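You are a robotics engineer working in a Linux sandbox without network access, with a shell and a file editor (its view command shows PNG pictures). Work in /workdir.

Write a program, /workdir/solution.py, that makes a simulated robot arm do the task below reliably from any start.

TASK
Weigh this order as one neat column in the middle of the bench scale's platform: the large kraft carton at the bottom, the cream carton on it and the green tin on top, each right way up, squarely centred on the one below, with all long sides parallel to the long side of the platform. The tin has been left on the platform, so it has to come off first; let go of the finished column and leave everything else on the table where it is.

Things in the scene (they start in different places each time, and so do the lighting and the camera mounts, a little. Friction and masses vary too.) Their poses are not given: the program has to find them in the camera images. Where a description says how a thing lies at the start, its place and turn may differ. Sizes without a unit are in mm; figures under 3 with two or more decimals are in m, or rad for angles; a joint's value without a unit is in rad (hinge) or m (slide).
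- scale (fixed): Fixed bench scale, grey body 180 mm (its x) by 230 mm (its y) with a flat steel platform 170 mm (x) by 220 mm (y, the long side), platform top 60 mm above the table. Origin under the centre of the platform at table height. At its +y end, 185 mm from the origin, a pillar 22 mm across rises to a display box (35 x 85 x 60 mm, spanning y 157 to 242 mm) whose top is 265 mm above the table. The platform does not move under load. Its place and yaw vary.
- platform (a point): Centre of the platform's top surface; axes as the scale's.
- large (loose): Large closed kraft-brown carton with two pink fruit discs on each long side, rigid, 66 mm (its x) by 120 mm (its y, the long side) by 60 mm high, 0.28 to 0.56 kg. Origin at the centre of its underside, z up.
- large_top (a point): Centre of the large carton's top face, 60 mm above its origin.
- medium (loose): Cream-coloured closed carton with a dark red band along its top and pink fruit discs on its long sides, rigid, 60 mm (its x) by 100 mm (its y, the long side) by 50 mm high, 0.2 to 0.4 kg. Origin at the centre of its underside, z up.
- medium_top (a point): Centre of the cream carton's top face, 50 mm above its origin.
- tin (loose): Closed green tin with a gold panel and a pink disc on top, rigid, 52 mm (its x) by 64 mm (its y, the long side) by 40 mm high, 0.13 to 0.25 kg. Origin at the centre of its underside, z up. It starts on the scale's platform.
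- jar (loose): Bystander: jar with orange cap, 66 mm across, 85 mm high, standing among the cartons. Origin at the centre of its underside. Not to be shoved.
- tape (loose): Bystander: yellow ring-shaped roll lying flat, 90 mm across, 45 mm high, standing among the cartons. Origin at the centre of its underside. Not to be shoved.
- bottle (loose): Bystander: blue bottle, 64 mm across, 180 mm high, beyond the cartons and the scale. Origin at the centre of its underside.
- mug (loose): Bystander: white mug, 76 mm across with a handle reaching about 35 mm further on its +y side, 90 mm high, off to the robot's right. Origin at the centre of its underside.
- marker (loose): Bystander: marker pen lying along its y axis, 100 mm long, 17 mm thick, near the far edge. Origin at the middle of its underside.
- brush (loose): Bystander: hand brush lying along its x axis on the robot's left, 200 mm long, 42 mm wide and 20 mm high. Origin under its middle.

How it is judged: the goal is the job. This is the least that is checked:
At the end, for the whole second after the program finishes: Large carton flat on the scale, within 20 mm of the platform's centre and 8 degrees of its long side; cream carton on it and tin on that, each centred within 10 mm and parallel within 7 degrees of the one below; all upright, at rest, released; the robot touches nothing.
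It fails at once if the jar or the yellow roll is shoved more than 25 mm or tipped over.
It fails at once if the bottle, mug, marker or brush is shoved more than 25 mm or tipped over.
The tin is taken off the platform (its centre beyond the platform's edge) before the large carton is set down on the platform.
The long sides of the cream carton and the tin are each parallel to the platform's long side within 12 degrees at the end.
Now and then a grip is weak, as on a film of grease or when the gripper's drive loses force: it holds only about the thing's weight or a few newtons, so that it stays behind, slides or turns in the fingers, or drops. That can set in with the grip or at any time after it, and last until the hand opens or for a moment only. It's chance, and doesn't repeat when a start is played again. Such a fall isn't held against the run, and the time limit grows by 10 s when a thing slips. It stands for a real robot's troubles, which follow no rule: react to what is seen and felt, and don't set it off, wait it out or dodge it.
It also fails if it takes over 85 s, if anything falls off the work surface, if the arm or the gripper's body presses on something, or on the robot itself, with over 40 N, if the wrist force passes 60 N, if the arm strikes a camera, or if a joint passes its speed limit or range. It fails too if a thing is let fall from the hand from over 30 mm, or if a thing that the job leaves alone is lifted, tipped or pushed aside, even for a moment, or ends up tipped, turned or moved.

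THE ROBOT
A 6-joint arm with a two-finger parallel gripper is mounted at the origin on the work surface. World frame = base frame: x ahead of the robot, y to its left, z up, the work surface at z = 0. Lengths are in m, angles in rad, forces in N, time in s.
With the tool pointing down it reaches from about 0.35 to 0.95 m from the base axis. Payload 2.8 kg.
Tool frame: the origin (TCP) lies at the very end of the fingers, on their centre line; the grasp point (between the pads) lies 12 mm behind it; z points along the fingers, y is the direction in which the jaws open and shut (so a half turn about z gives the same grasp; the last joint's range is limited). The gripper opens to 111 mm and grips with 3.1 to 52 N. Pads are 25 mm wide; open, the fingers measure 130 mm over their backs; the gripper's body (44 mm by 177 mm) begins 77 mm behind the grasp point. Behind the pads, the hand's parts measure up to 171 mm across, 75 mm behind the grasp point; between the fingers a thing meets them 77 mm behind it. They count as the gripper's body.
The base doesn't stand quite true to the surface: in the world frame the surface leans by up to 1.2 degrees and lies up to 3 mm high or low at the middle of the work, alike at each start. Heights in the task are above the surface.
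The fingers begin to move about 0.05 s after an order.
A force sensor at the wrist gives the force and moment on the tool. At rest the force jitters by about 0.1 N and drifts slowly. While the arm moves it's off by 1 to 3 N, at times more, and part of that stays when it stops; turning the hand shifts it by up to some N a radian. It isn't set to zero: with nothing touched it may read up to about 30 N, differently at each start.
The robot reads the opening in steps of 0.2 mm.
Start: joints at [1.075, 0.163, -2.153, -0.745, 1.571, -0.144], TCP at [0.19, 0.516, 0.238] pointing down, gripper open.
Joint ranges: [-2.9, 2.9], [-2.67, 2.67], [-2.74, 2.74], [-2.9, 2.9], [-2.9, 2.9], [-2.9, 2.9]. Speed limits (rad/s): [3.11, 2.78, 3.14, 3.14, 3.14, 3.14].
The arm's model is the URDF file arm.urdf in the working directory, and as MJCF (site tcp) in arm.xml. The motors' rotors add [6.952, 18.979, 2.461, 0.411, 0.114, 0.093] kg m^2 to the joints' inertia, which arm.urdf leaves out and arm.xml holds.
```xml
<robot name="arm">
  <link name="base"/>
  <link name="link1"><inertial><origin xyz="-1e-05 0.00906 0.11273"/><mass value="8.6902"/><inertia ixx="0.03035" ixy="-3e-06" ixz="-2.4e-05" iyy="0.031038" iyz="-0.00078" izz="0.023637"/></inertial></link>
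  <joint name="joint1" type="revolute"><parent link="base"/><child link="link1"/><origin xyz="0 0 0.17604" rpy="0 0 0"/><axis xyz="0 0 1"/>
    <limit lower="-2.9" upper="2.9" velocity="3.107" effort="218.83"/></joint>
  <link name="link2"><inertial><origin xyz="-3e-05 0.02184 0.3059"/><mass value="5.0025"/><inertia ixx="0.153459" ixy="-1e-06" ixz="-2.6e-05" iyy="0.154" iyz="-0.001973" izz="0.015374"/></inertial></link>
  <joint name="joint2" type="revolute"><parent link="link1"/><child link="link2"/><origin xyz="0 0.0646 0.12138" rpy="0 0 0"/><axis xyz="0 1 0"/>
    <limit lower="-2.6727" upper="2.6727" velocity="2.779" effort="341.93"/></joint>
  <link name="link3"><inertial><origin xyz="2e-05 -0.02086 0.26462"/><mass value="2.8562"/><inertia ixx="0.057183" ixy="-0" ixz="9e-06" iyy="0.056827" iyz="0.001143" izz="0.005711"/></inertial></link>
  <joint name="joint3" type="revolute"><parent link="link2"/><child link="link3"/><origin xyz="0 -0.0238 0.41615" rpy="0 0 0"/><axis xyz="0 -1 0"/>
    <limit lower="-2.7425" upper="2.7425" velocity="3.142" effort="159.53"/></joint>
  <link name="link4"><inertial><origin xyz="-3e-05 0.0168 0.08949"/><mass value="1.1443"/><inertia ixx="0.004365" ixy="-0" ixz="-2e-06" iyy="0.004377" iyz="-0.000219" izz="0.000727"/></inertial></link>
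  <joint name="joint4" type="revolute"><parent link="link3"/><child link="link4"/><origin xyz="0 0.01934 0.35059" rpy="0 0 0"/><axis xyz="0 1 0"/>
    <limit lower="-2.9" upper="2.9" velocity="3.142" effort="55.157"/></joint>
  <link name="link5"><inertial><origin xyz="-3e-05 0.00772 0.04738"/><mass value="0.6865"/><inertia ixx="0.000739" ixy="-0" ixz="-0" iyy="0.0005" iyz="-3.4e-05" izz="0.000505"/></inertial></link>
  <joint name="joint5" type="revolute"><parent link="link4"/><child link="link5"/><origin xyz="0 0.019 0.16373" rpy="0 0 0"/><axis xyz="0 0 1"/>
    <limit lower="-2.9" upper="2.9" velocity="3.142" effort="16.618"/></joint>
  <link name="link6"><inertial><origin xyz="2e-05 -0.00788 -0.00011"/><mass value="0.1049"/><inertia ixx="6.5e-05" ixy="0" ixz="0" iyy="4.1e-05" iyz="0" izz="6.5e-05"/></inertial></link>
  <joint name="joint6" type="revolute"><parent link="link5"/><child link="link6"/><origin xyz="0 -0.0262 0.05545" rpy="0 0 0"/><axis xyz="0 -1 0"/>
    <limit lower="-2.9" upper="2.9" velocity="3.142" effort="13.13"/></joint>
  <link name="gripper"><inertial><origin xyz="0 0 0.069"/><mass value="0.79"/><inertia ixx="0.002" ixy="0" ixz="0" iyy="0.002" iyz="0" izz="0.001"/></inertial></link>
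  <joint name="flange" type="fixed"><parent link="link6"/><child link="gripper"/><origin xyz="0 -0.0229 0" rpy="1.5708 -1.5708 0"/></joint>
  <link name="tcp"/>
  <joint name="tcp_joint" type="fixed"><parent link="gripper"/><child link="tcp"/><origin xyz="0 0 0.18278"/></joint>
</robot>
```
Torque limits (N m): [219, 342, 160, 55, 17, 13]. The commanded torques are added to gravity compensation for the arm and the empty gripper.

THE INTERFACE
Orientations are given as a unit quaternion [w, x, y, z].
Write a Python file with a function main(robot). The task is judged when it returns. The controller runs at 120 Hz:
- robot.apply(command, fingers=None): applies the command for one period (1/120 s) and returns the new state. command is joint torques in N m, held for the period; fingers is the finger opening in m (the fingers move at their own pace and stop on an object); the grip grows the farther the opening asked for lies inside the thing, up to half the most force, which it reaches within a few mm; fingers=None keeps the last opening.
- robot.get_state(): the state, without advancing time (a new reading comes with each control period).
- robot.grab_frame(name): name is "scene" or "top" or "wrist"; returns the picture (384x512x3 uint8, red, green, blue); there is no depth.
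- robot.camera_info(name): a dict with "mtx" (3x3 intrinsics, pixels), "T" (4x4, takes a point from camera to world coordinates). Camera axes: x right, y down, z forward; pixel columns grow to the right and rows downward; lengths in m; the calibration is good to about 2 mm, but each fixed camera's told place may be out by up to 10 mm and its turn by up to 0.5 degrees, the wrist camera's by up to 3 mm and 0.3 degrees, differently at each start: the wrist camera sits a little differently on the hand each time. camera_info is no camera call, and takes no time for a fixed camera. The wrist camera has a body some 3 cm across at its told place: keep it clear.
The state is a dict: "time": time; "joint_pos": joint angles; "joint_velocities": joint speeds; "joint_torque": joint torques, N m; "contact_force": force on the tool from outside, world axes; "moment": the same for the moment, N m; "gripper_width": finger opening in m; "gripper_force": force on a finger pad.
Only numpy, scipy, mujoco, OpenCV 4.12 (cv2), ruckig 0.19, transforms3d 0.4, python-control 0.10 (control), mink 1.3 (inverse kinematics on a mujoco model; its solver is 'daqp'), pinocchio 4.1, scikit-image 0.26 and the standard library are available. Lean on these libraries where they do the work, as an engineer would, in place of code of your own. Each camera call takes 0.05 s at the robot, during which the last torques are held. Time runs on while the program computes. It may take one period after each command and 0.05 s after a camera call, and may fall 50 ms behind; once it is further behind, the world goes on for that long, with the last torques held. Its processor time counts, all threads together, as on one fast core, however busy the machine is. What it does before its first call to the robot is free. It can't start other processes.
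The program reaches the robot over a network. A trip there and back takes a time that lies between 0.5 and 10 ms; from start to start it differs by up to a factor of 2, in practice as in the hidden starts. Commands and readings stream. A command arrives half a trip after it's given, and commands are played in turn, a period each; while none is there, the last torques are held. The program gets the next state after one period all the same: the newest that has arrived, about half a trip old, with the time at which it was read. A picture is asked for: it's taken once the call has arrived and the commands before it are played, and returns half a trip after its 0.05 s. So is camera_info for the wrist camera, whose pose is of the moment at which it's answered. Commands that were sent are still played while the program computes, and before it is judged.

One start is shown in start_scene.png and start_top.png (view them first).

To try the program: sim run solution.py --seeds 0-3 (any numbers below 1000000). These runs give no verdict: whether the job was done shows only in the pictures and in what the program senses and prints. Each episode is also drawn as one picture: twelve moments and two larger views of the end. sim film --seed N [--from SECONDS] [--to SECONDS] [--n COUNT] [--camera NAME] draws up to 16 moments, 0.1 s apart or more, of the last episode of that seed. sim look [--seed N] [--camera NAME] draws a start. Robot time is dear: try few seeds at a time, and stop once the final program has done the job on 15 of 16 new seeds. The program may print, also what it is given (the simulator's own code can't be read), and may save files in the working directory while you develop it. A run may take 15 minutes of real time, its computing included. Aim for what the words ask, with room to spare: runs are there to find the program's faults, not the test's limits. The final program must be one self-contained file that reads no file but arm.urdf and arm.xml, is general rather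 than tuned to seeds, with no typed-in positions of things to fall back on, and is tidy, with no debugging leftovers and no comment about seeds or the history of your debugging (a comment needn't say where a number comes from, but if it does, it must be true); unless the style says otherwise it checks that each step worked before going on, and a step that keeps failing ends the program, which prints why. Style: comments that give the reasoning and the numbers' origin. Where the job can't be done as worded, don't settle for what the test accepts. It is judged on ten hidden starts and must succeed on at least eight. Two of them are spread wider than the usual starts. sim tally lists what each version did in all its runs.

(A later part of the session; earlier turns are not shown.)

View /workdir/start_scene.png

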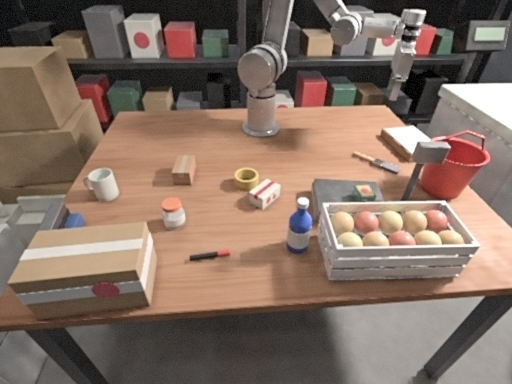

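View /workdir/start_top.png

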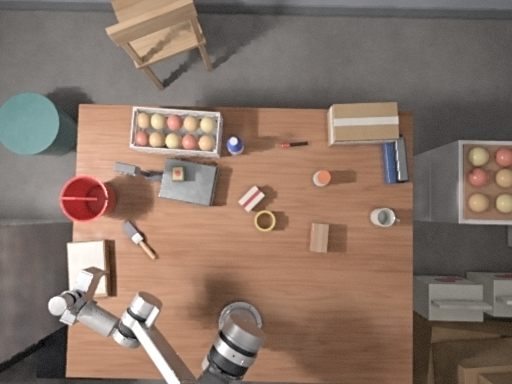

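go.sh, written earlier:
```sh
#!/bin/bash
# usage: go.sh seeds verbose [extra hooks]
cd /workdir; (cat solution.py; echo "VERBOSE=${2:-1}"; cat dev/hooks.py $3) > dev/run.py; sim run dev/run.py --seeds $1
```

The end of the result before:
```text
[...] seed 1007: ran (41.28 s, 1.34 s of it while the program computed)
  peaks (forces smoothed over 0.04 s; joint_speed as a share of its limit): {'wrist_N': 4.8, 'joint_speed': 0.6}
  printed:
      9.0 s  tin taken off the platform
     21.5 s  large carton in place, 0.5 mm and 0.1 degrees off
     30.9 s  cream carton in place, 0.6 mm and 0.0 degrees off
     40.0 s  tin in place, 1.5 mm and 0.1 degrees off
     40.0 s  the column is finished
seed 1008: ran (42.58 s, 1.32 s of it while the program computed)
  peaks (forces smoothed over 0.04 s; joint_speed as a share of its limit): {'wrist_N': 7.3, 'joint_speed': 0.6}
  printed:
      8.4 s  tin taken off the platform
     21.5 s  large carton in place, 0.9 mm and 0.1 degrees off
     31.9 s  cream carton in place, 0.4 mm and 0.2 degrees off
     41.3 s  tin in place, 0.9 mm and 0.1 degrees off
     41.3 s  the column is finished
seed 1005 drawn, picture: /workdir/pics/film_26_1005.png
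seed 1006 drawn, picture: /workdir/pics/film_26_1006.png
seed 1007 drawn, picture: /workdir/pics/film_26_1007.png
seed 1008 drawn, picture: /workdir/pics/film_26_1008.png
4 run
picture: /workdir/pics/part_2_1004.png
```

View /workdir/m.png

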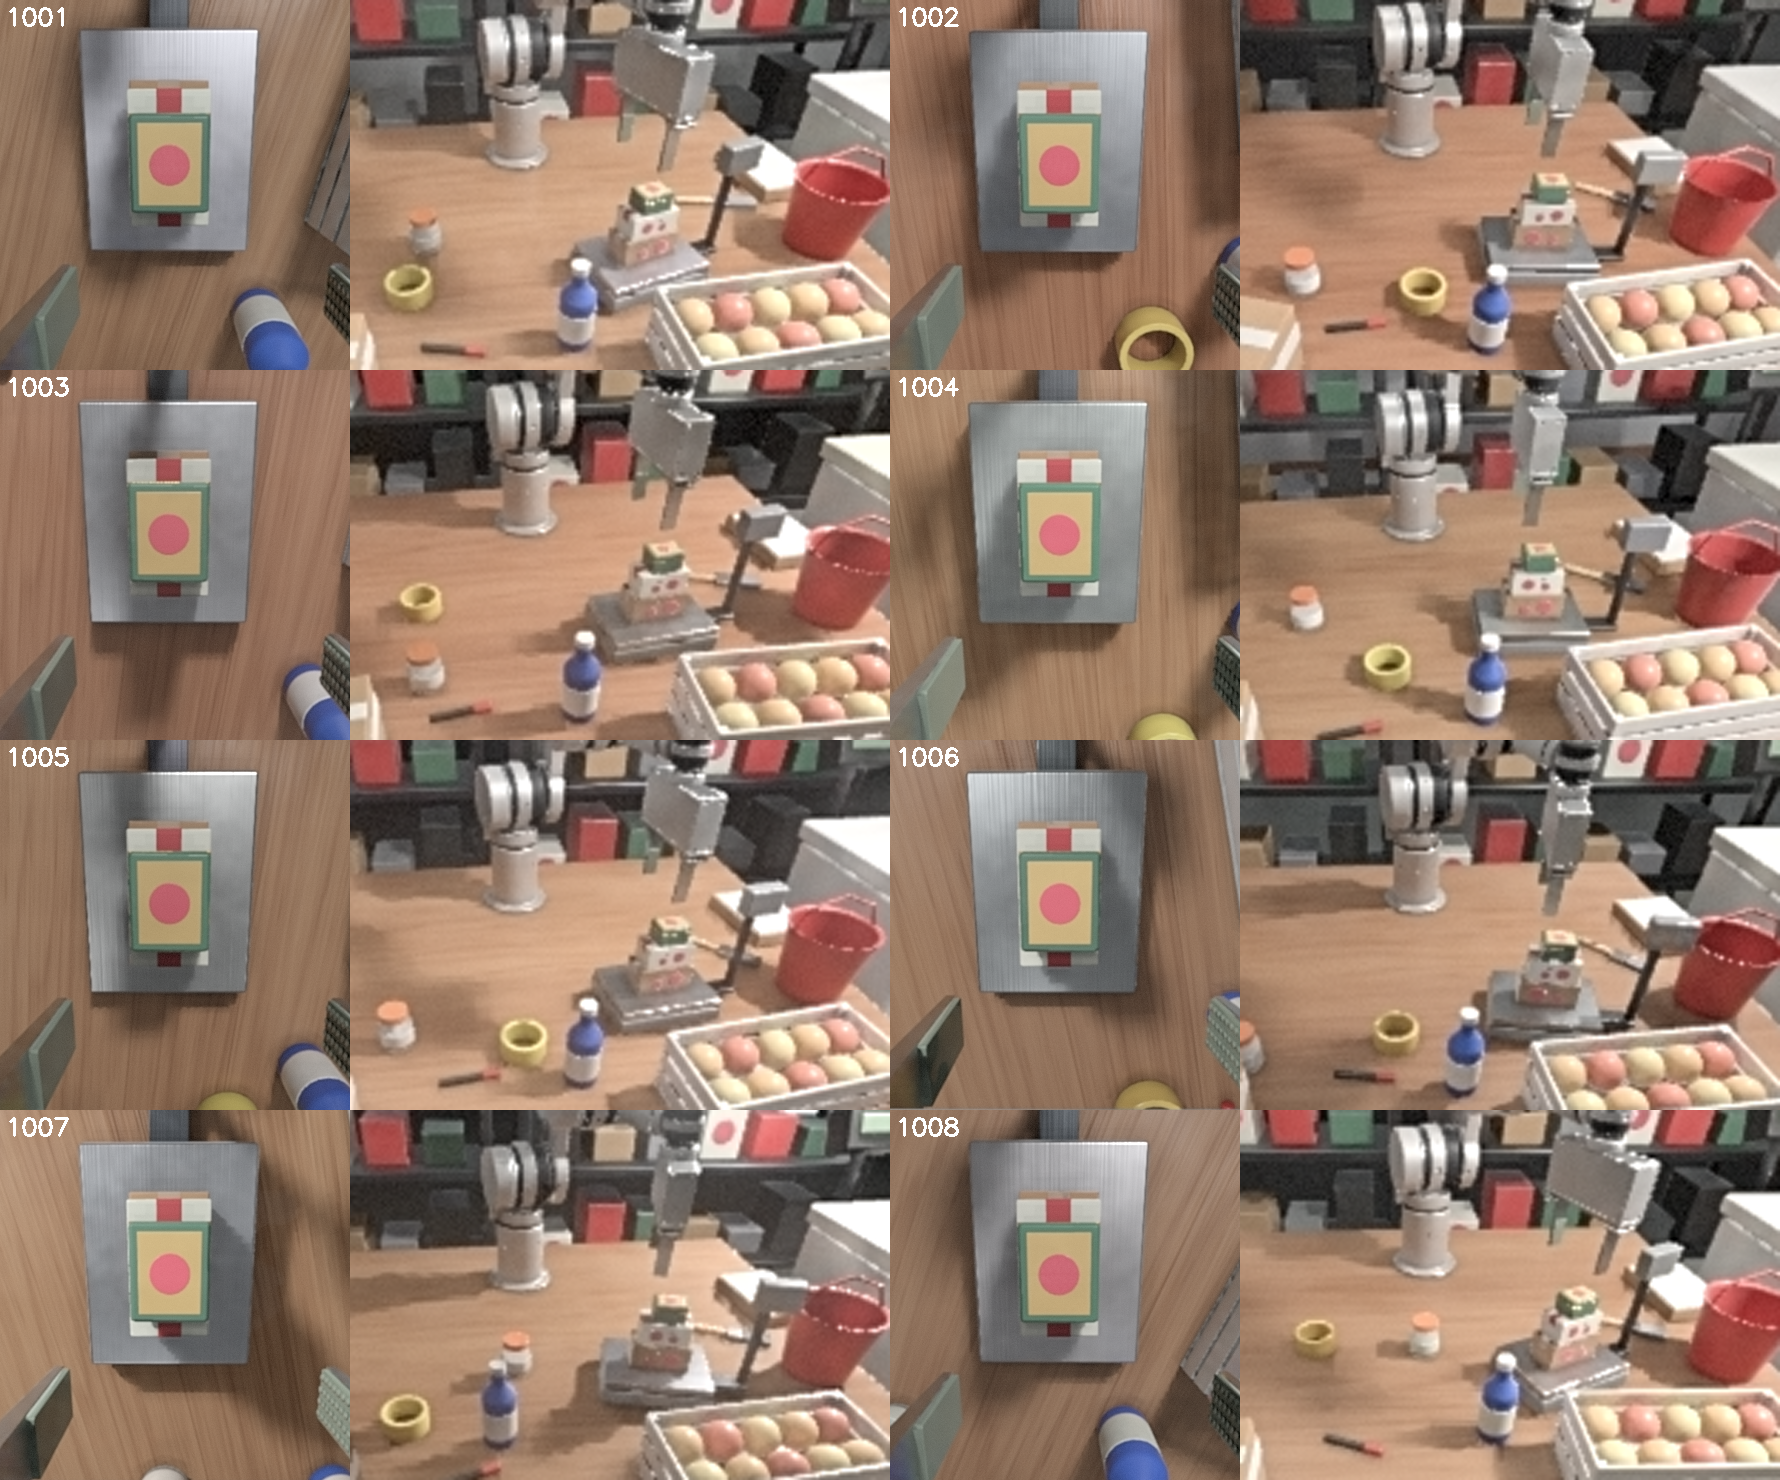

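```bash
cd /workdir; sim run solution.py --seeds 1009-1012 | grep -v drawn; sim run solution.py --seeds 1013-1016 | grep -v drawn; python3 dev/ends.py $(seq 1009 1016); sim tally solution.py
```

View /workdir/m.png

```text
seed 1009: ran (38.81 s, 1.36 s of it while the program computed)
  peaks (forces smoothed over 0.04 s; joint_speed as a share of its limit): {'wrist_N': 6.1, 'joint_speed': 0.59}
  printed:
      8.4 s  tin taken off the platform
     19.1 s  large carton in place, 0.6 mm and 0.0 degrees off
     28.4 s  cream carton in place, 0.4 mm and 0.0 degrees off
     37.5 s  tin in place, 0.8 mm and 0.1 degrees off
     37.5 s  the column is finished
seed 1010: ran (46.02 s, 1.49 s of it while the program computed)
  peaks (forces smoothed over 0.04 s; joint_speed as a share of its limit): {'wrist_N': 35.68, 'joint_speed': 0.6}
  printed:
      5.9 s  the tin slipped out of the fingers
     14.2 s  tin taken off the platform
     25.4 s  large carton in place, 0.4 mm and 0.1 degrees off
     35.2 s  cream carton in place, 0.3 mm and 0.0 degrees off
     44.7 s  tin in place, 1.4 mm and 0.1 degrees off
     44.7 s  the column is finished
seed 1011: ran (38.82 s, 1.36 s of it while the program computed)
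  peaks (forces smoothed over 0.04 s; joint_speed as a share of its limit): {'wrist_N': 6.85, 'joint_speed': 0.6}
  printed:
      9.1 s  tin taken off the platform
     18.5 s  large carton in place, 1.4 mm and 0.0 degrees off
     28.5 s  cream carton in place, 0.8 mm and 0.0 degrees off
     37.5 s  tin in place, 2.0 mm and 0.1 degrees off
     37.5 s  the column is finished
seed 1012: ran (41.93 s, 1.36 s of it while the program computed)
  peaks (forces smoothed over 0.04 s; joint_speed as a share of its limit): {'wrist_N': 6.03, 'joint_speed': 0.6}
  printed:
     10.3 s  tin taken off the platform
     21.1 s  large carton in place, 0.6 mm and 0.0 degrees off
     31.3 s  cream carton in place, 0.2 mm and 0.0 degrees off
     40.6 s  tin in place, 1.4 mm and 0.0 degrees off
     40.6 s  the column is finished
4 run
seed 1013: ran (38.53 s, 1.4 s of it while the program computed)
  peaks (forces smoothed over 0.04 s; joint_speed as a share of its limit): {'wrist_N': 7.12, 'joint_speed': 0.6}
  printed:
      9.1 s  tin taken off the platform
     19.2 s  large carton in place, 1.5 mm and 0.1 degrees off
     28.2 s  cream carton in place, 0.7 mm and 0.2 degrees off
     37.2 s  tin in place, 1.6 mm and 0.0 degrees off
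     37.2 s  the column is finished
seed 1014: ran (38.08 s, 1.41 s of it while the program computed)
  peaks (forces smoothed over 0.04 s; joint_speed as a share of its limit): {'wrist_N': 7.65, 'joint_speed': 0.59}
  printed:
      8.4 s  tin taken off the platform
     18.6 s  large carton in place, 1.2 mm and 0.2 degrees off
     27.4 s  cream carton in place, 0.3 mm and 0.1 degrees off
     36.7 s  tin in place, 0.5 mm and 0.0 degrees off
     36.7 s  the column is finished
seed 1015: ran (38.32 s, 1.38 s of it while the program computed)
  peaks (forces smoothed over 0.04 s; joint_speed as a share of its limit): {'wrist_N': 6.42, 'joint_speed': 0.58}
  printed:
      8.3 s  tin taken off the platform
     18.6 s  large carton in place, 0.8 mm and 0.1 degrees off
     27.9 s  cream carton in place, 0.6 mm and 0.1 degrees off
     37.0 s  tin in place, 1.4 mm and 0.0 degrees off
     37.0 s  the column is finished
seed 1016: ran (36.85 s, 1.43 s of it while the program computed)
  peaks (forces smoothed over 0.04 s; joint_speed as a share of its limit): {'wrist_N': 7.31, 'joint_speed': 0.6}
  printed:
      8.4 s  tin taken off the platform
     17.3 s  large carton in place, 0.9 mm and 0.1 degrees off
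     26.4 s  cream carton in place, 0.6 mm and 0.2 degrees off
     35.5 s  tin in place, 1.2 mm and 0.1 degrees off
     35.5 s  the column is finished
4 run
versions 1-1: 1 runs
version 2, dev/probe1.py: 1 runs, on seeds 0; peak wrist force 2 N, highest fall 0 mm, largest shift of a thing to be left alone 0 mm
version 3, dev/run.py: 1 runs, on seeds 1; peak wrist force 24 N, highest fall 0 mm, largest shift of a thing to be left alone 0 mm
version 4, dev/run.py: 3 runs, on seeds 4,17,22; peak wrist force 8 N, highest fall 0 mm, largest shift of a thing to be left alone 0 mm
version 5, dev/run.py: 4 runs, on seeds 4,9,17,19; peak wrist force 7 N, highest fall 0 mm, largest shift of a thing to be left alone 0 mm
version 6, dev/run.py: 1 runs, on seeds 2; peak wrist force 9 N, highest fall 0 mm, largest shift of a thing to be left alone 0 mm
version 7, dev/run.py: 1 runs, on seeds 3; peak wrist force 3 N, highest fall 10 mm, largest shift of a thing to be left alone 0 mm
version 8, dev/run.py: 1 runs, on seeds 5; peak wrist force 6 N, highest fall 4 mm, largest shift of a thing to be left alone 0 mm
version 9, dev/run.py: 2 runs, on seeds 4,65; peak wrist force 6 N, highest fall 1 mm, largest shift of a thing to be left alone 0 mm
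version 10, dev/run.py: 1 runs, on seeds 37; peak wrist force 7 N, highest fall 82 mm, largest shift of a thing to be left alone 0 mm
version 11, dev/run.py: 1 runs, on seeds 34; peak wrist force 8 N, highest fall 23 mm, largest shift of a thing to be left alone 0 mm
version 12, dev/run.py: 1 runs, on seeds 51; peak wrist force 20 N, highest fall 73 mm, largest shift of a thing to be left alone 0 mm
version 13, solution.py as it stands: 16 runs, on seeds 1001-1016; peak wrist force 36 N, highest fall 2 mm, largest shift of a thing to be left alone 0 mm
```

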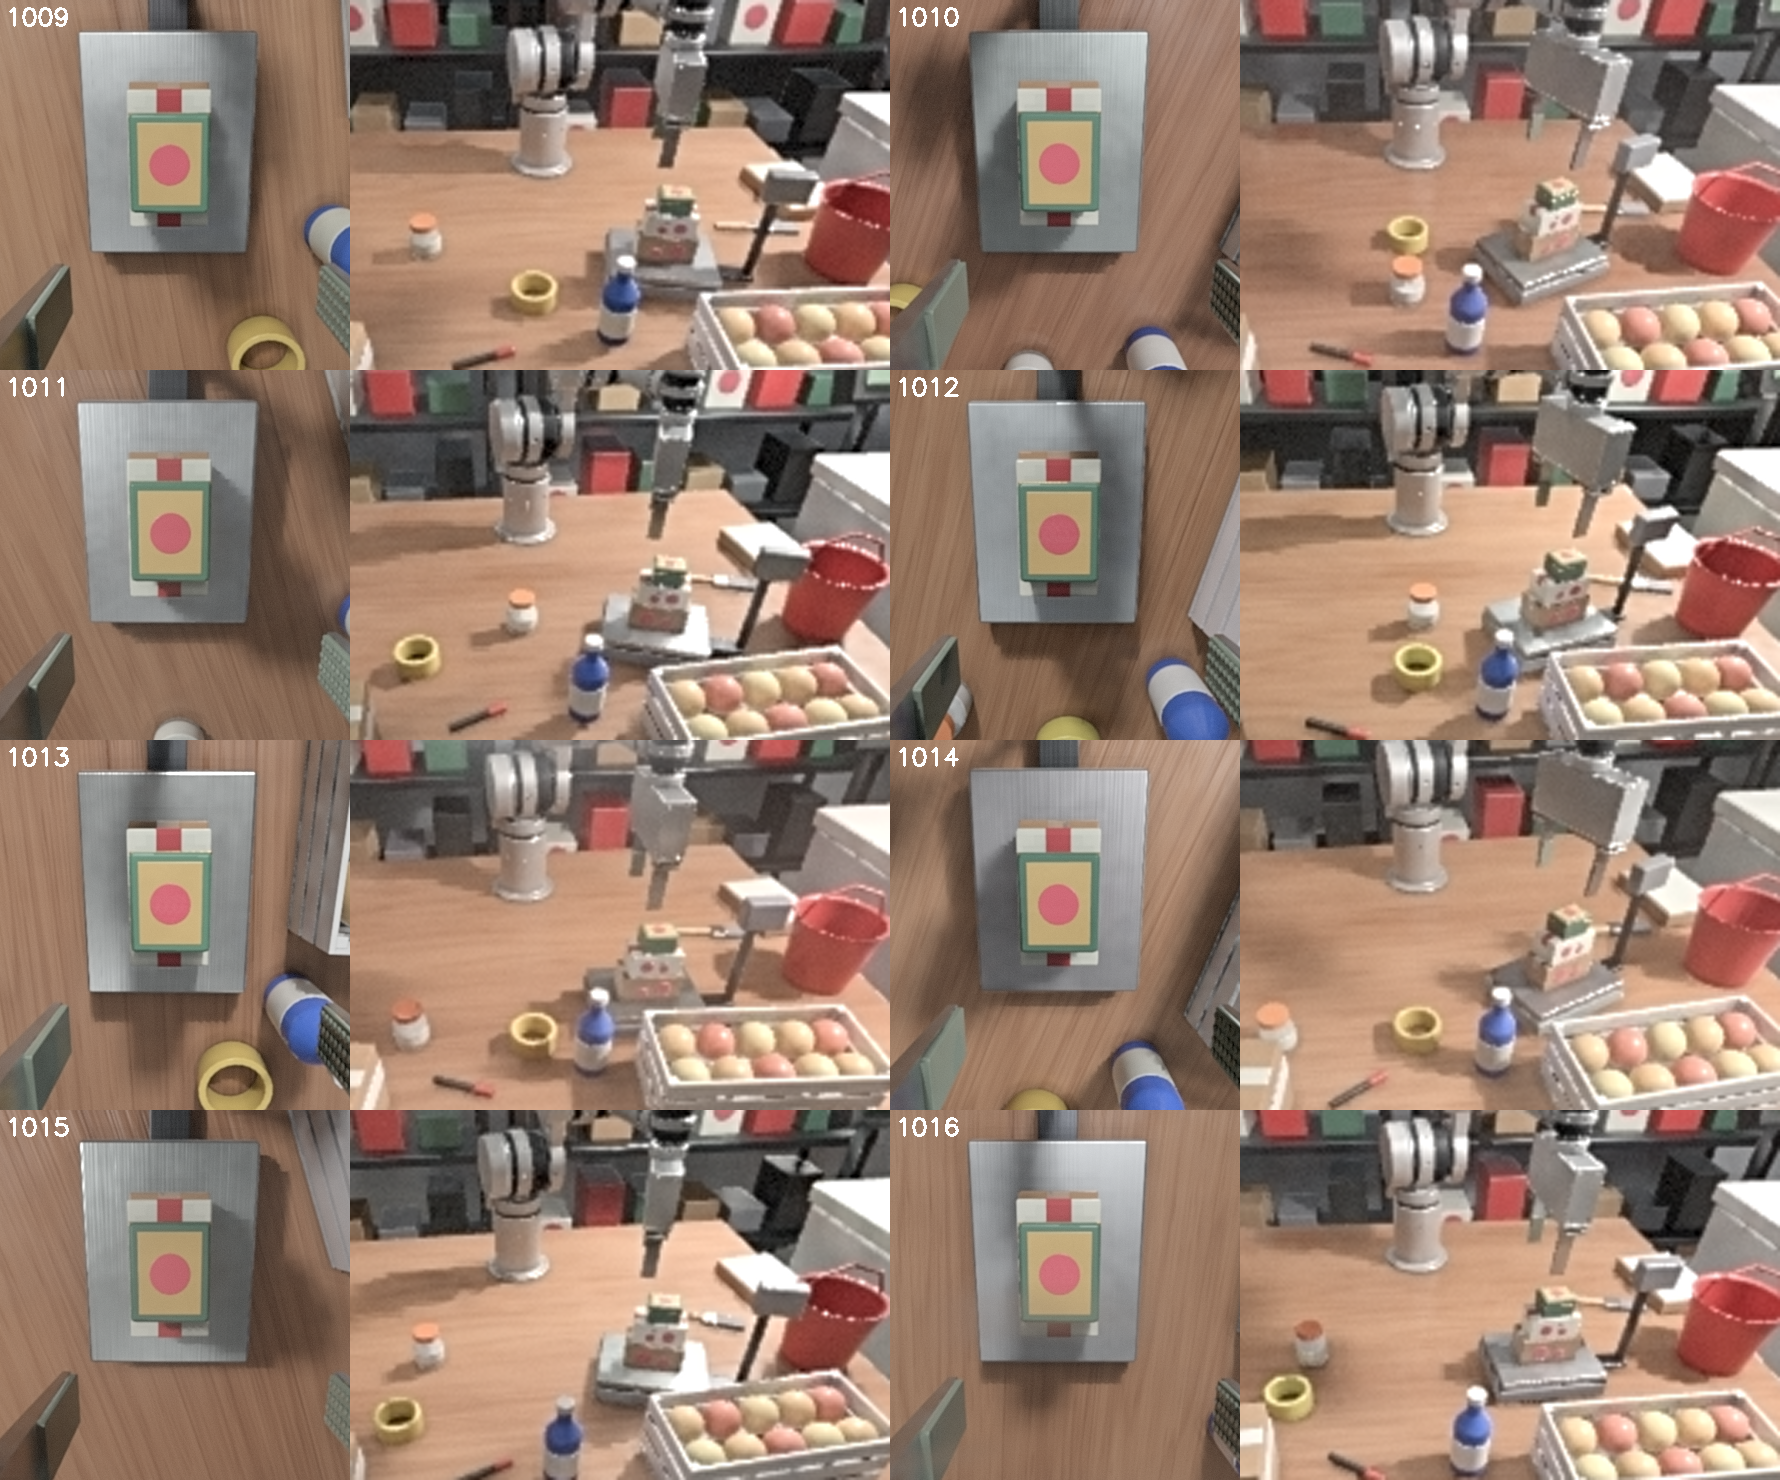

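```bash
cd /workdir; sim film --seed 1010 --from 4.4 --to 5.9 --n 16 --camera wrist
```

```text
picture: /workdir/pics/part_3_1010.png
```

View /workdir/pics/part_3_1010.png

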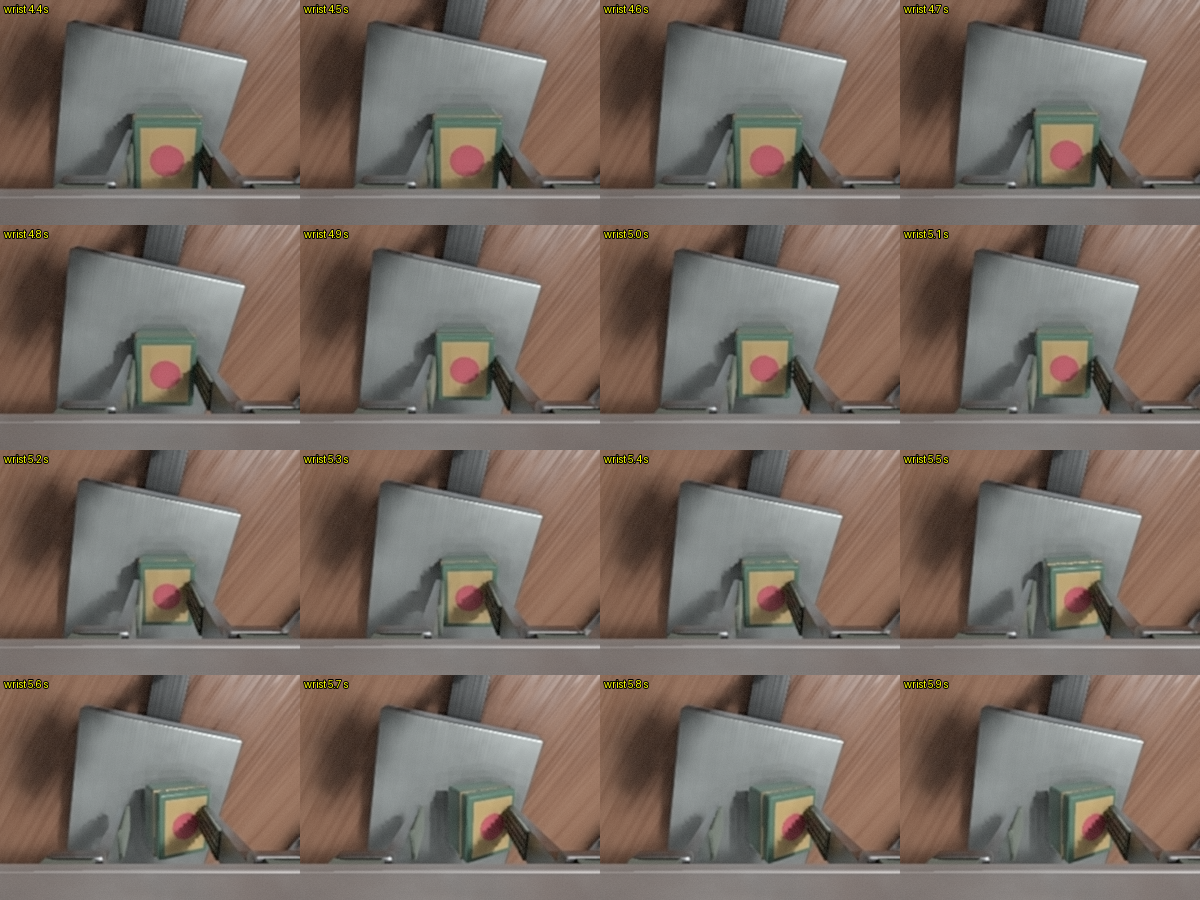

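```bash
cd /workdir; python3 - <<'E'
import sys; sys.path.insert(0,'dev'); from ed import Ed
r=Ed()
r('''            thing = self.held
            self.let_go()
''','''            thing = self.held
            # The fingertips may have closed just over it, and would drag it along as they open.
            self.arm.follow(self.arm.line_to_height(self.arm.pose[2] + GAP), 0.1, 1.0, lambda: False)
            self.let_go()
''')
r('GAP - height - 0.003) - sag','GAP - height - HEIGHT_ERROR) - sag')
r('''# Uncertainty of a guess along''','''HEIGHT_ERROR = 0.008  # allowance on a height seen by the wrist camera: 3 mm of mount, the rest fit
# Uncertainty of a guess along''')
r('''so the move ends in any case 8 mm
        under the expected height z, which is more than the error of that height.''','''so the move ends in any case a
        little under the expected height z.''')
r('line_to_height(z - 0.008)','line_to_height(z - HEIGHT_ERROR)')
r('goal + [0, 0, 0.008, 0, 0]','goal + [0, 0, HEIGHT_ERROR, 0, 0]')
r.save()
E
python3 -m pyflakes solution.py; python3 dev/dry.py | awk '{print $2}' | sort | uniq -c
(cat dev/inject.py; echo "FAULTS=[('tin',1,1.2,None),('cream',1,0.3,0.003),('tin',3,0.3,0.003)]") > dev/inj_a.py; dev/go.sh 1010 0 dev/inj_a.py
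```

```text
     70 ok
seed 1010: stopped at 40.44 s: the arm or the gripper's body pressed on something with over 40 N (arm wrist1 on scale_c4) (40.44 s, 1.7 s of it while the program computed)
  peaks (forces smoothed over 0.04 s; joint_speed as a share of its limit): {'wrist_N': 8.84, 'joint_speed': 0.6}
  printed:
       INJECT ('tin', 1, 1.2, None) at 4.12 [0.549 0.251 0.069]
      4.6 s  the tin has slid 14 mm and turned 0 degrees in the fingers
      6.0 s  the grip on the tin did not hold, so it was put back
     14.4 s  tin taken off the platform
     25.7 s  large carton in place, 0.4 mm and 0.1 degrees off
       INJECT ('cream', 1, 0.3, 0.003) at 32.38 [0.536 0.221 0.177]
       hold False [0.32, 0.49, 0.49, 0.41, 0.48, 0.45, 0.37, 0.42, 0.51, 0.42, 0.54, 0.51, 0.45, 0.54, 0.42, 0.46] [-0.4 -0.9 29.3] 0.2 179.9
     34.1 s  the cream carton slipped out of the fingers
seed 1010 drawn, picture: /workdir/pics/film_35_1010.png
1 run
```

```bash
cd /workdir; sim film --seed 1010 --from 39.2 --to 40.44 --n 4 --camera top;  sim film --seed 1010 --from 39.2 --to 40.44 --n 4 --camera scene; ls -t data | head -2
```

View /workdir/pics/film_35_1010.png

```text
picture: /workdir/pics/part_4_1010.png
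picture: /workdir/pics/part_5_1010.png
r_2155867_28408.pkl
r_2154660_26544.pkl
```

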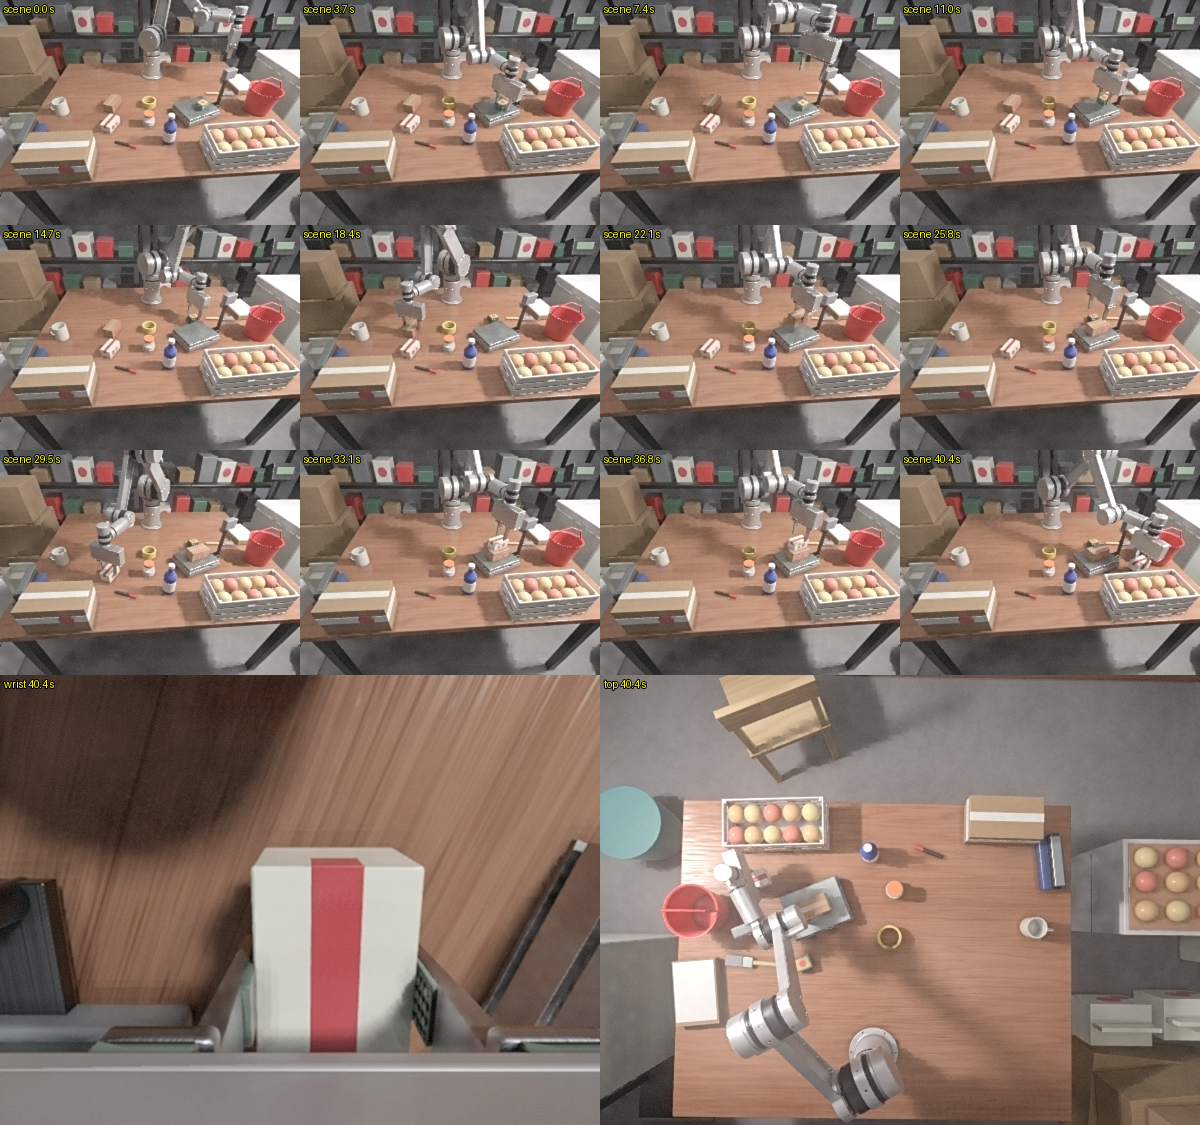

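```bash
cd /workdir; f=$(sim look --seed 1010 --camera top | awk '{print $2}'); mv $f looks/top_1010.png; cat > dev/brush.py <<'E'
import sys,pickle,cv2,numpy as np
sys.path.insert(0,'.'); import solution as S
sh,L=pickle.load(open('data/p1_0_780.pkl','rb')); K,T=sh[0]['K'],sh[0]['T']
o=[]
for s in [1010]+list(range(7,71,2))[:23]:
    im=cv2.imread(f'looks/top_{s}.png')[...,::-1].copy(); v=S.View(im,K,T,S.white_balance(im)); tb=S.Table(v)
    r=v.rectify(im,S.MAP_CORNER,S.MAP_SHAPE,S.CELL,0.01).copy(); H=tb.heights()
    cs,_=cv2.findContours((H>0).astype(np.uint8),cv2.RETR_LIST,cv2.CHAIN_APPROX_NONE); cv2.drawContours(r,cs,-1,(0,255,0))
    for th,c in ((S.TIN,(0,0,255)),(S.CREAM,(255,0,255))):
        p=tb.free_spot(th,tb.poses[S.SCALE][:2,3],0); tb.poses[th]=S.frame(*p,th.size[2],S.yaw_of(tb.poses[S.SCALE]))
        cs,_=cv2.findContours(S.footprint(S.solids(th,tb.poses[th])[0]),cv2.RETR_LIST,cv2.CHAIN_APPROX_NONE); cv2.drawContours(r,cs,-1,c)
    o.append(cv2.resize(r[50:240,230:450][::-1,::-1,::-1],None,fx=1.5,fy=1.5))
cv2.imwrite('m.png',np.vstack([np.hstack(o[i:i+6]) for i in range(0,24,6)]))
im=cv2.imread('pics/film_35_1010.png'); cv2.imwrite('p.png',cv2.resize(im[830:1000,690:880],None,fx=5,fy=5,interpolation=cv2.INTER_CUBIC))
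E
python3 dev/brush.py
```

View /workdir/m.png

View /workdir/p.png

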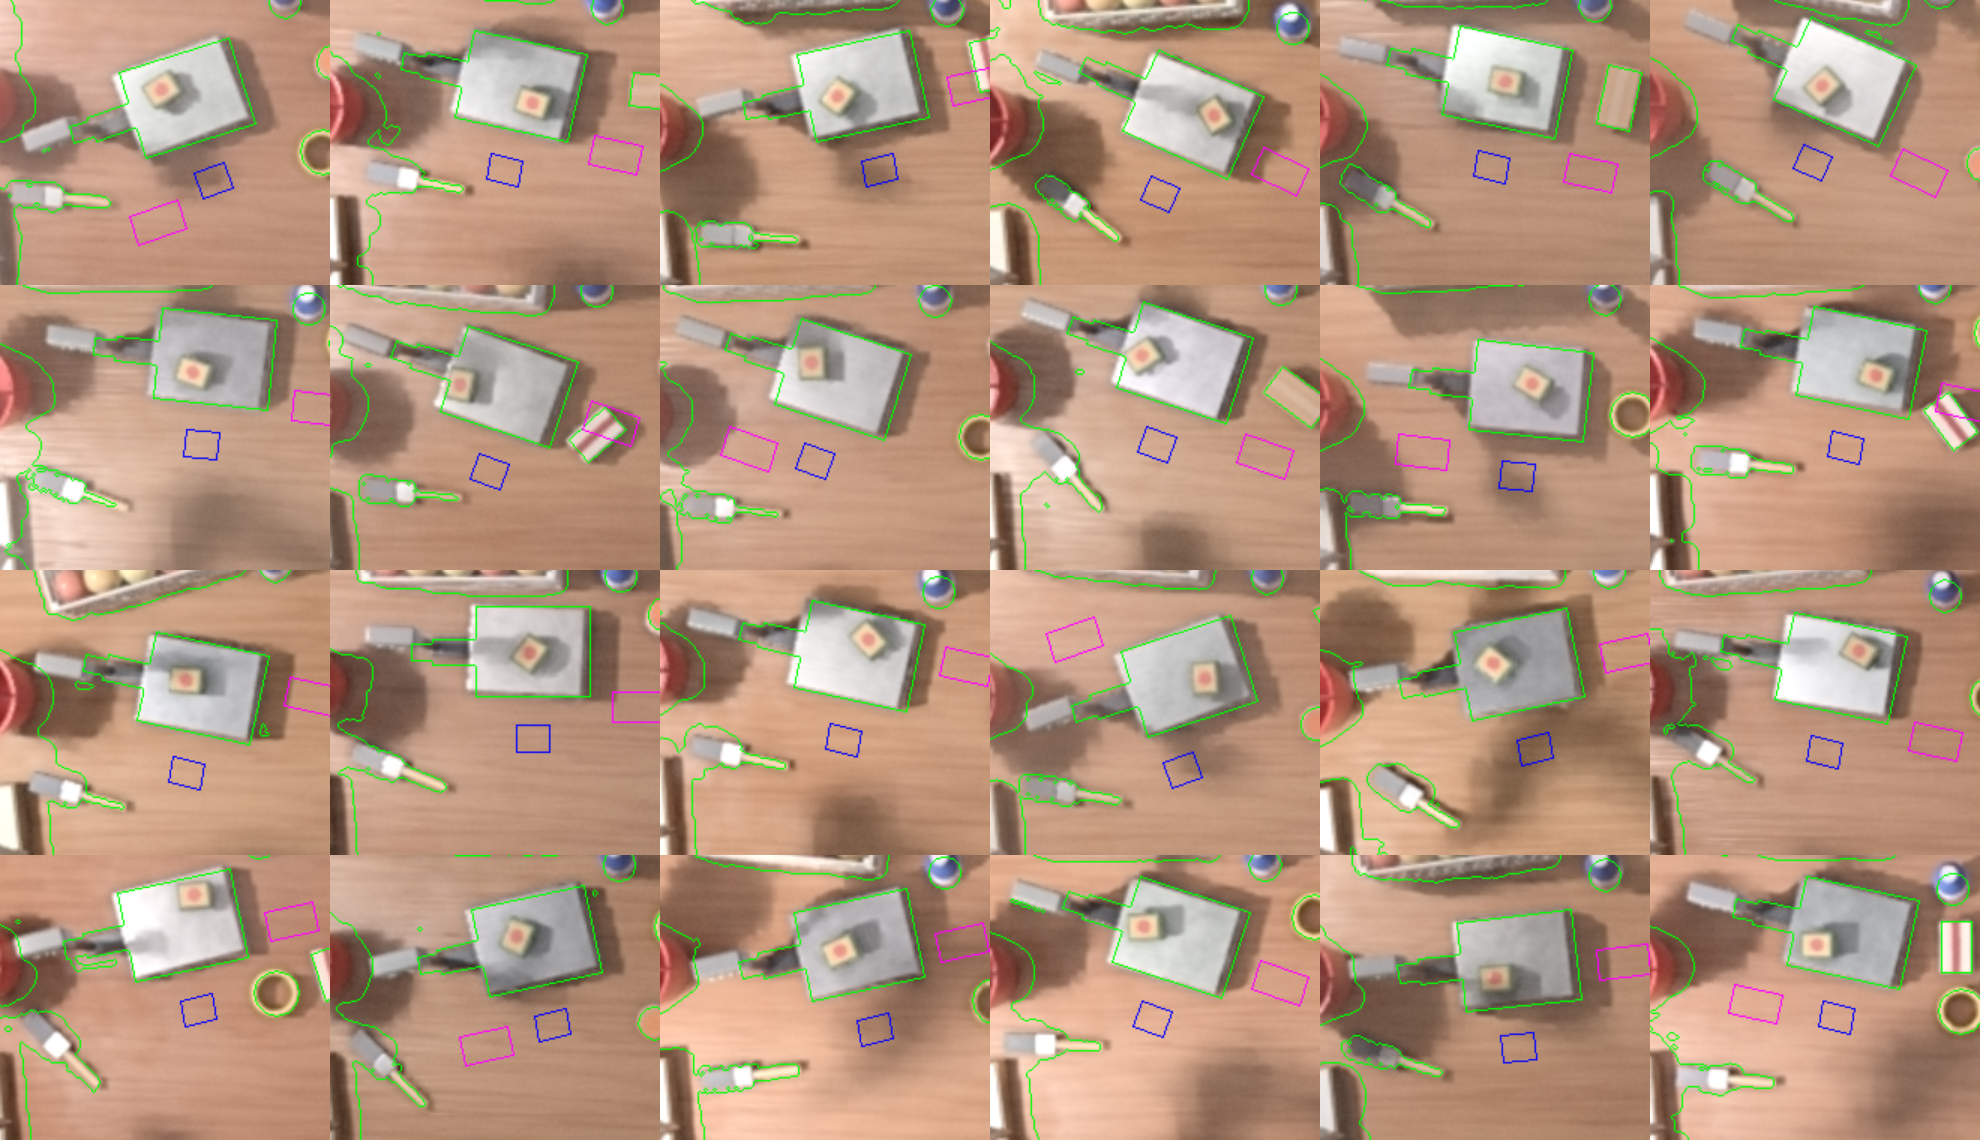

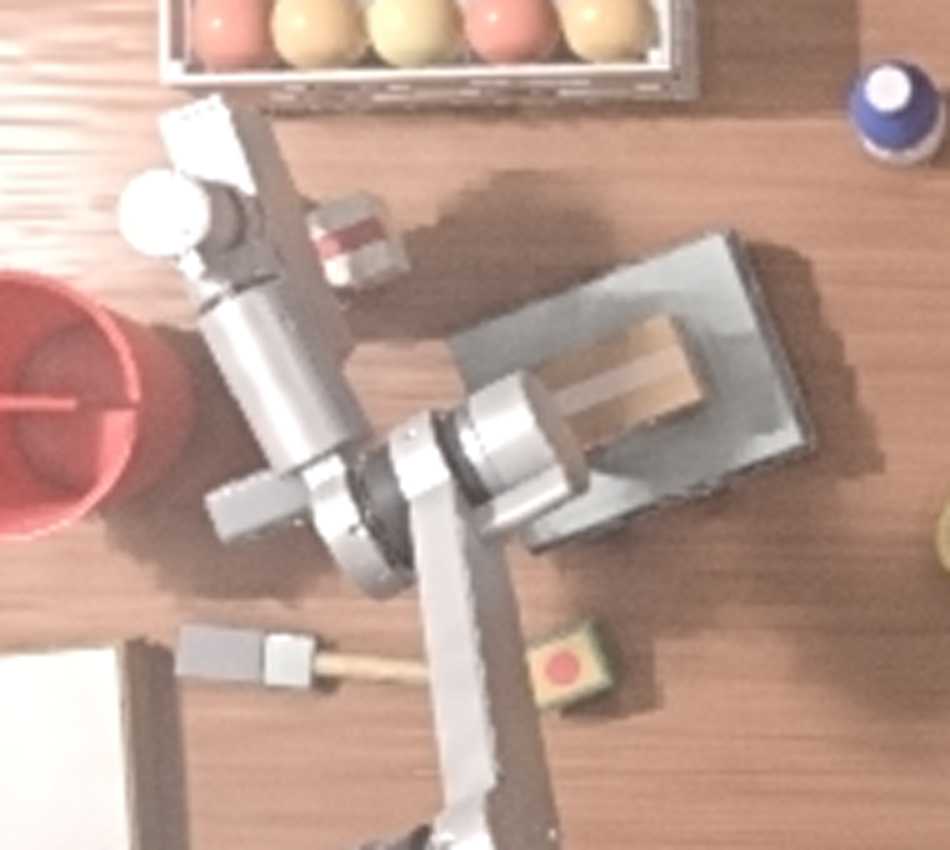

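```bash
cd /workdir; python3 - <<'E'
import sys; sys.path.insert(0,'dev'); from ed import Ed
r=Ed()
r('''def hand_in_view(''','''# Undersides of link 4 and of joint 4's housing, from the wrist: x outwards along the arm, y to its
# left. Their lengths follow arm.urdf; their thickness was judged from the pictures.
FOREARM = np.vstack([patch((-0.27, 0.0), (-0.045, 0.040), -0.05, 0.015),
                     patch((-0.27, -0.17), (-0.150, 0.040), -0.05, 0.015)])


def sweep(pose, points):
    """World points of the hand (and load) at a hand pose, followed by those of the forearm."""
    hand = frame(*pose)
    wrist = transform(hand, [0, 0, WRIST_HEIGHT])
    heading = np.arctan2(wrist[1], wrist[0]) - np.arcsin(WRIST_OFFSET / max(np.hypot(*wrist[:2]), 0.1))
    return np.vstack([transform(hand, points), transform(frame(*wrist, heading), FOREARM)])


def hand_in_view(''')
r('''WRIST_HEIGHT = 0.232  # axis of joint 5 above the TCP, from arm.urdf
''','''WRIST_HEIGHT = 0.232  # axis of joint 5 above the TCP, from arm.urdf
WRIST_OFFSET = 0.079  # and to the left of the base's axis
''')
r('np.stack([transform(frame(*pose), points) for pose in path])','np.stack([sweep(pose, points) for pose in path])')
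r('swept[:, len(hand):]','swept[:, len(hand):len(points)]')
r('points = transform(frame(*place, yaw, lean), hand)','points = sweep((*place, yaw, lean), hand)')
r('''        best = np.unravel_index(np.argmin(cost), MAP_SHAPE)
''','''        # Beyond the display and not well to its right, the forearm would come down on it.
        display = transform(self.poses[SCALE], DISPLAY)
        beyond = radius > np.hypot(display[:, 0], display[:, 1]).min() - 0.03
        cost[beyond & (np.arctan2(y, x) > np.arctan2(display[:, 1], display[:, 0]).min() - 0.2)] = np.inf
        best = np.unravel_index(np.argmin(cost), MAP_SHAPE)
''')
r.save()
d=Ed('dev/dry.py')
d("    st['v']=max(","""    if J and int(s.state['time']*120)%6==0:
        h=s.hand(); P=S.transform(J.poses[S.SCALE],S.patch((.157,.242),(-.0175,.0175),.205,.02)); X=s.data.xpos; a,b=X[4],X[6]; u=(b-a)/np.linalg.norm(b-a); t=np.clip((P-a)@u,-.0,.23)
        st['d']=min(st.get('d',9),np.linalg.norm(P-a-t[:,None]*u,axis=1).min())
    st['v']=max(""")
d("cpu={st['t']:.2f}","cpu={st['t']:.2f} link4-display={st['d']:.3f}")
d("    try: j.run(); res='ok'","""    try:
        j.run(); res='ok'
        for th in (S.TIN,S.CREAM,S.LARGE): j.column.pop(); j.clear(th)""")
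d.save()
E
python3 -m pyflakes solution.py; python3 dev/dry.py $(seq 1 70) 1010 > dry.txt; grep -c ' ok ' dry.txt; grep -v ' ok ' dry.txt; grep -o 'link4-display=[0-9.]*' dry.txt | sort | head -3; grep -v '\[\]' dry.txt
dev/go.sh 1010 1 dev/inj_a.py
```

```text
71
link4-display=0.080
link4-display=0.084
link4-display=0.089
4 ok T=58 v=0.60 q3=2.66 q6=2.06 rmin=0.514 cpu=0.02 link4-display=0.120 ['cream w=0.06 shift=2 z=0.019 lean=-28']
19 ok T=58 v=0.60 q3=2.57 q6=2.38 rmin=0.472 cpu=0.02 link4-display=0.080 ['tin w=0.064 shift=-0 z=0.072 lean=0']
22 ok T=59 v=0.60 q3=2.64 q6=2.30 rmin=0.530 cpu=0.02 link4-display=0.084 ['tin w=0.064 shift=-0 z=0.072 lean=0']
34 ok T=56 v=0.60 q3=2.65 q6=2.04 rmin=0.508 cpu=0.02 link4-display=0.109 ['large w=0.066 shift=32 z=0.024 lean=0']
51 ok T=55 v=0.60 q3=2.59 q6=1.69 rmin=0.584 cpu=0.02 link4-display=0.105 ['cream w=0.06 shift=-3 z=0.018 lean=-15']
65 ok T=56 v=0.60 q3=2.59 q6=1.92 rmin=0.595 cpu=0.02 link4-display=0.131 ['large w=0.066 shift=29 z=0.024 lean=-15']
seed 1010: ran (71.56 s, 2.7 s of it while the program computed)
  peaks (forces smoothed over 0.04 s; joint_speed as a share of its limit): {'wrist_N': 27.4, 'joint_speed': 0.6}
  printed:
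       1.9 fit tin sc=0.92 q=1.00 p=[548.8 251.2  97.2] n=[0. 0.] yaw=123.7 d=[-1.1 -0.2 -2.8]
       1.9 fit scale sc=0.76 q=0.96 p=[537.4 223.1  57. ] n=[-0. -0.] yaw=112.0 d=[ 1.2  0.1 -0.2]
       INJECT ('tin', 1, 1.2, None) at 4.17 [0.549 0.251 0.069]
      4.7 s  the tin has slid 14 mm and turned 0 degrees in the fingers
       hold True [1.0, 0.61] [-1.3 -1.1 14. ] 0.0 -0.3
       6.1 touch at [549.7 251.3  71.8] dz=-2.4 cmd err [0.9 0.1 0.8]
      6.1 s  the grip on the tin did not hold, so it was put back
       7.4 fit tin sc=0.92 q=1.00 p=[550.2 251.8  97.5] n=[-0.  0.] yaw=123.5 d=[ 0.3 -1.3  0.5]
       8.2 fit tin sc=0.94 q=1.00 p=[550.4 251.5  97.2] n=[-0. -0.] yaw=123.5 d=[-0.4 -0.  -0.3]
       hold True [1.0] [-1.  -0.7 29.3] 0.0 -0.1
       hold True [1.0] [-1.1 -0.8 29. ] 0.1 -0.2
       14.6 touch at [331.3 267.7   7.9] dz=-0.1 cmd err [ 0.5 -0.1  0.4]
     14.6 s  tin taken off the platform
       17.0 fit large carton sc=0.72 q=0.96 p=[ 438.4 -288.3   55.3] n=[-0.3 -0.3] yaw=157.2 d=[ 1.2 -0.1 -4.7]
       hold True [0.86] [-0.5 -0.8 36.8] 0.4 179.9
       hold True [0.98] [-0.5 -1.1 35.4] 0.4 -180.0
       24.7 touch at [537.3 223.   83. ] dz=0.9 cmd err [0.9 0.3 0.9]
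       25.8 fit large carton sc=0.87 q=1.00 p=[537.5 223.3 118.4] n=[0.1 0.5] yaw=-68.0 d=[0.1 1.2 0.1]
     25.8 s  large carton in place, 0.3 mm and 0.1 degrees off
       27.6 fit cream carton sc=0.95 q=0.92 p=[ 618.8 -285.5   49.4] n=[-0.1  0. ] yaw=152.5 d=[-1.5 -0.1 -0.6]
       hold True [0.95] [-0.4 -0.8 29.4] 0.2 179.9
       INJECT ('cream', 1, 0.3, 0.003) at 32.54 [0.536 0.22  0.177]
       hold True [0.37, 0.59, 0.55, 0.59, 0.65, 0.58, 0.45, 0.55, 0.6, 0.53, 0.39, 0.56, 0.55, 0.55, 0.33, 0.38] [ 9.5 -1.6 33.3] 1.1 -178.5
     34.3 s  the cream carton slipped out of the fingers
       35.4 fit cream carton sc=0.99 q=0.92 p=[527.6 224.8 170.5] n=[0.1 0.1] yaw=-64.5 d=[0.3 0.8 2. ]
       36.2 fit cream carton sc=0.99 q=0.92 p=[527.5 224.6 169.8] n=[-0.   0.2] yaw=-64.5 d=[ 0.1 -0.2 -0.6]
       hold True [0.96] [-0.6 -0.7 30.4] 0.1 180.0
       hold True [0.96] [-0.7 -0.7 30.4] 0.2 180.0
       41.3 touch at [537.2 224.1 137.9] dz=-0.3 cmd err [0.5 0.5 0.7]
       42.5 fit cream carton sc=0.99 q=0.92 p=[537.8 224.4 169.5] n=[0.1 0.2] yaw=-67.9 d=[-0.7  0.1  1.1]
     42.5 s  cream carton in place, 0.9 mm and 0.1 degrees off
       44.1 fit tin sc=0.88 q=1.00 p=[331.9 268.   35.4] n=[-0.  -0.1] yaw=112.1 d=[-0.6  0.8 -1.5]
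       hold True [1.0] [-1.1 -0.7 29.9] 0.0 -0.1
       INJECT ('tin', 3, 0.3, 0.003) at 48.77 [0.536 0.225 0.218]
       hold False [0.4, 0.32, 0.39, 0.37, 0.44, 0.33, 0.33, 0.33, 0.37, 0.33, 0.4, 0.43, 0.5, 0.4, 0.33, 0.3] [-1.1 -0.7 29.9] 0.0 -0.1
     50.5 s  the tin slipped out of the fingers
       51.5 fit tin sc=0.91 q=1.00 p=[559.5 235.4 207.3] n=[-0.  0.] yaw=112.6 d=[-0.9  0.8 -2.1]
       52.2 fit tin sc=0.93 q=1.00 p=[559.1 235.6 207.1] n=[-0. -0.] yaw=112.6 d=[ 0.3  0.3 -0.2]
       hold True [1.0] [-1.1 -0.8 29.3] 0.0 -0.1
       hold True [1.0] [-1.2 -0.8 29.1] 0.1 -0.2
       58.9 touch at [331.2 270.8   7.8] dz=-0.1 cmd err [ 0.5 -0.1  0.5]
     58.9 s  tin taken off the platform
       60.8 fit cream carton sc=0.99 q=0.92 p=[537.2 224.2 169.3] n=[0.1 0.2] yaw=-67.9 d=[-1.9  0.2 -0.1]
     60.8 s  cream carton in place, 0.8 mm and 0.0 degrees off
       62.5 fit tin sc=0.88 q=1.00 p=[331.8 271.   35.4] n=[-0.1 -0. ] yaw=112.1 d=[-0.6  0.9 -1.5]
       hold True [1.0] [-1.  -0.9 29.7] 0.0 -0.1
       hold True [1.0] [-1.2 -0.9 29.4] 0.1 -0.1
       69.0 touch at [536.4 225.2 178.4] dz=-1.7 cmd err [0.6 0.2 0.7]
       70.2 fit tin sc=0.92 q=1.00 p=[536.9 225.5 206.9] n=[-0.  -0.1] yaw=112.0 d=[-0.5  1.  -0.9]
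     70.2 s  tin in place, 1.4 mm and 0.0 degrees off
     70.2 s  the column is finished
    data/r_2161972_23952.pkl
seed 1010 drawn, picture: /workdir/pics/film_36_1010.png
1 run
```

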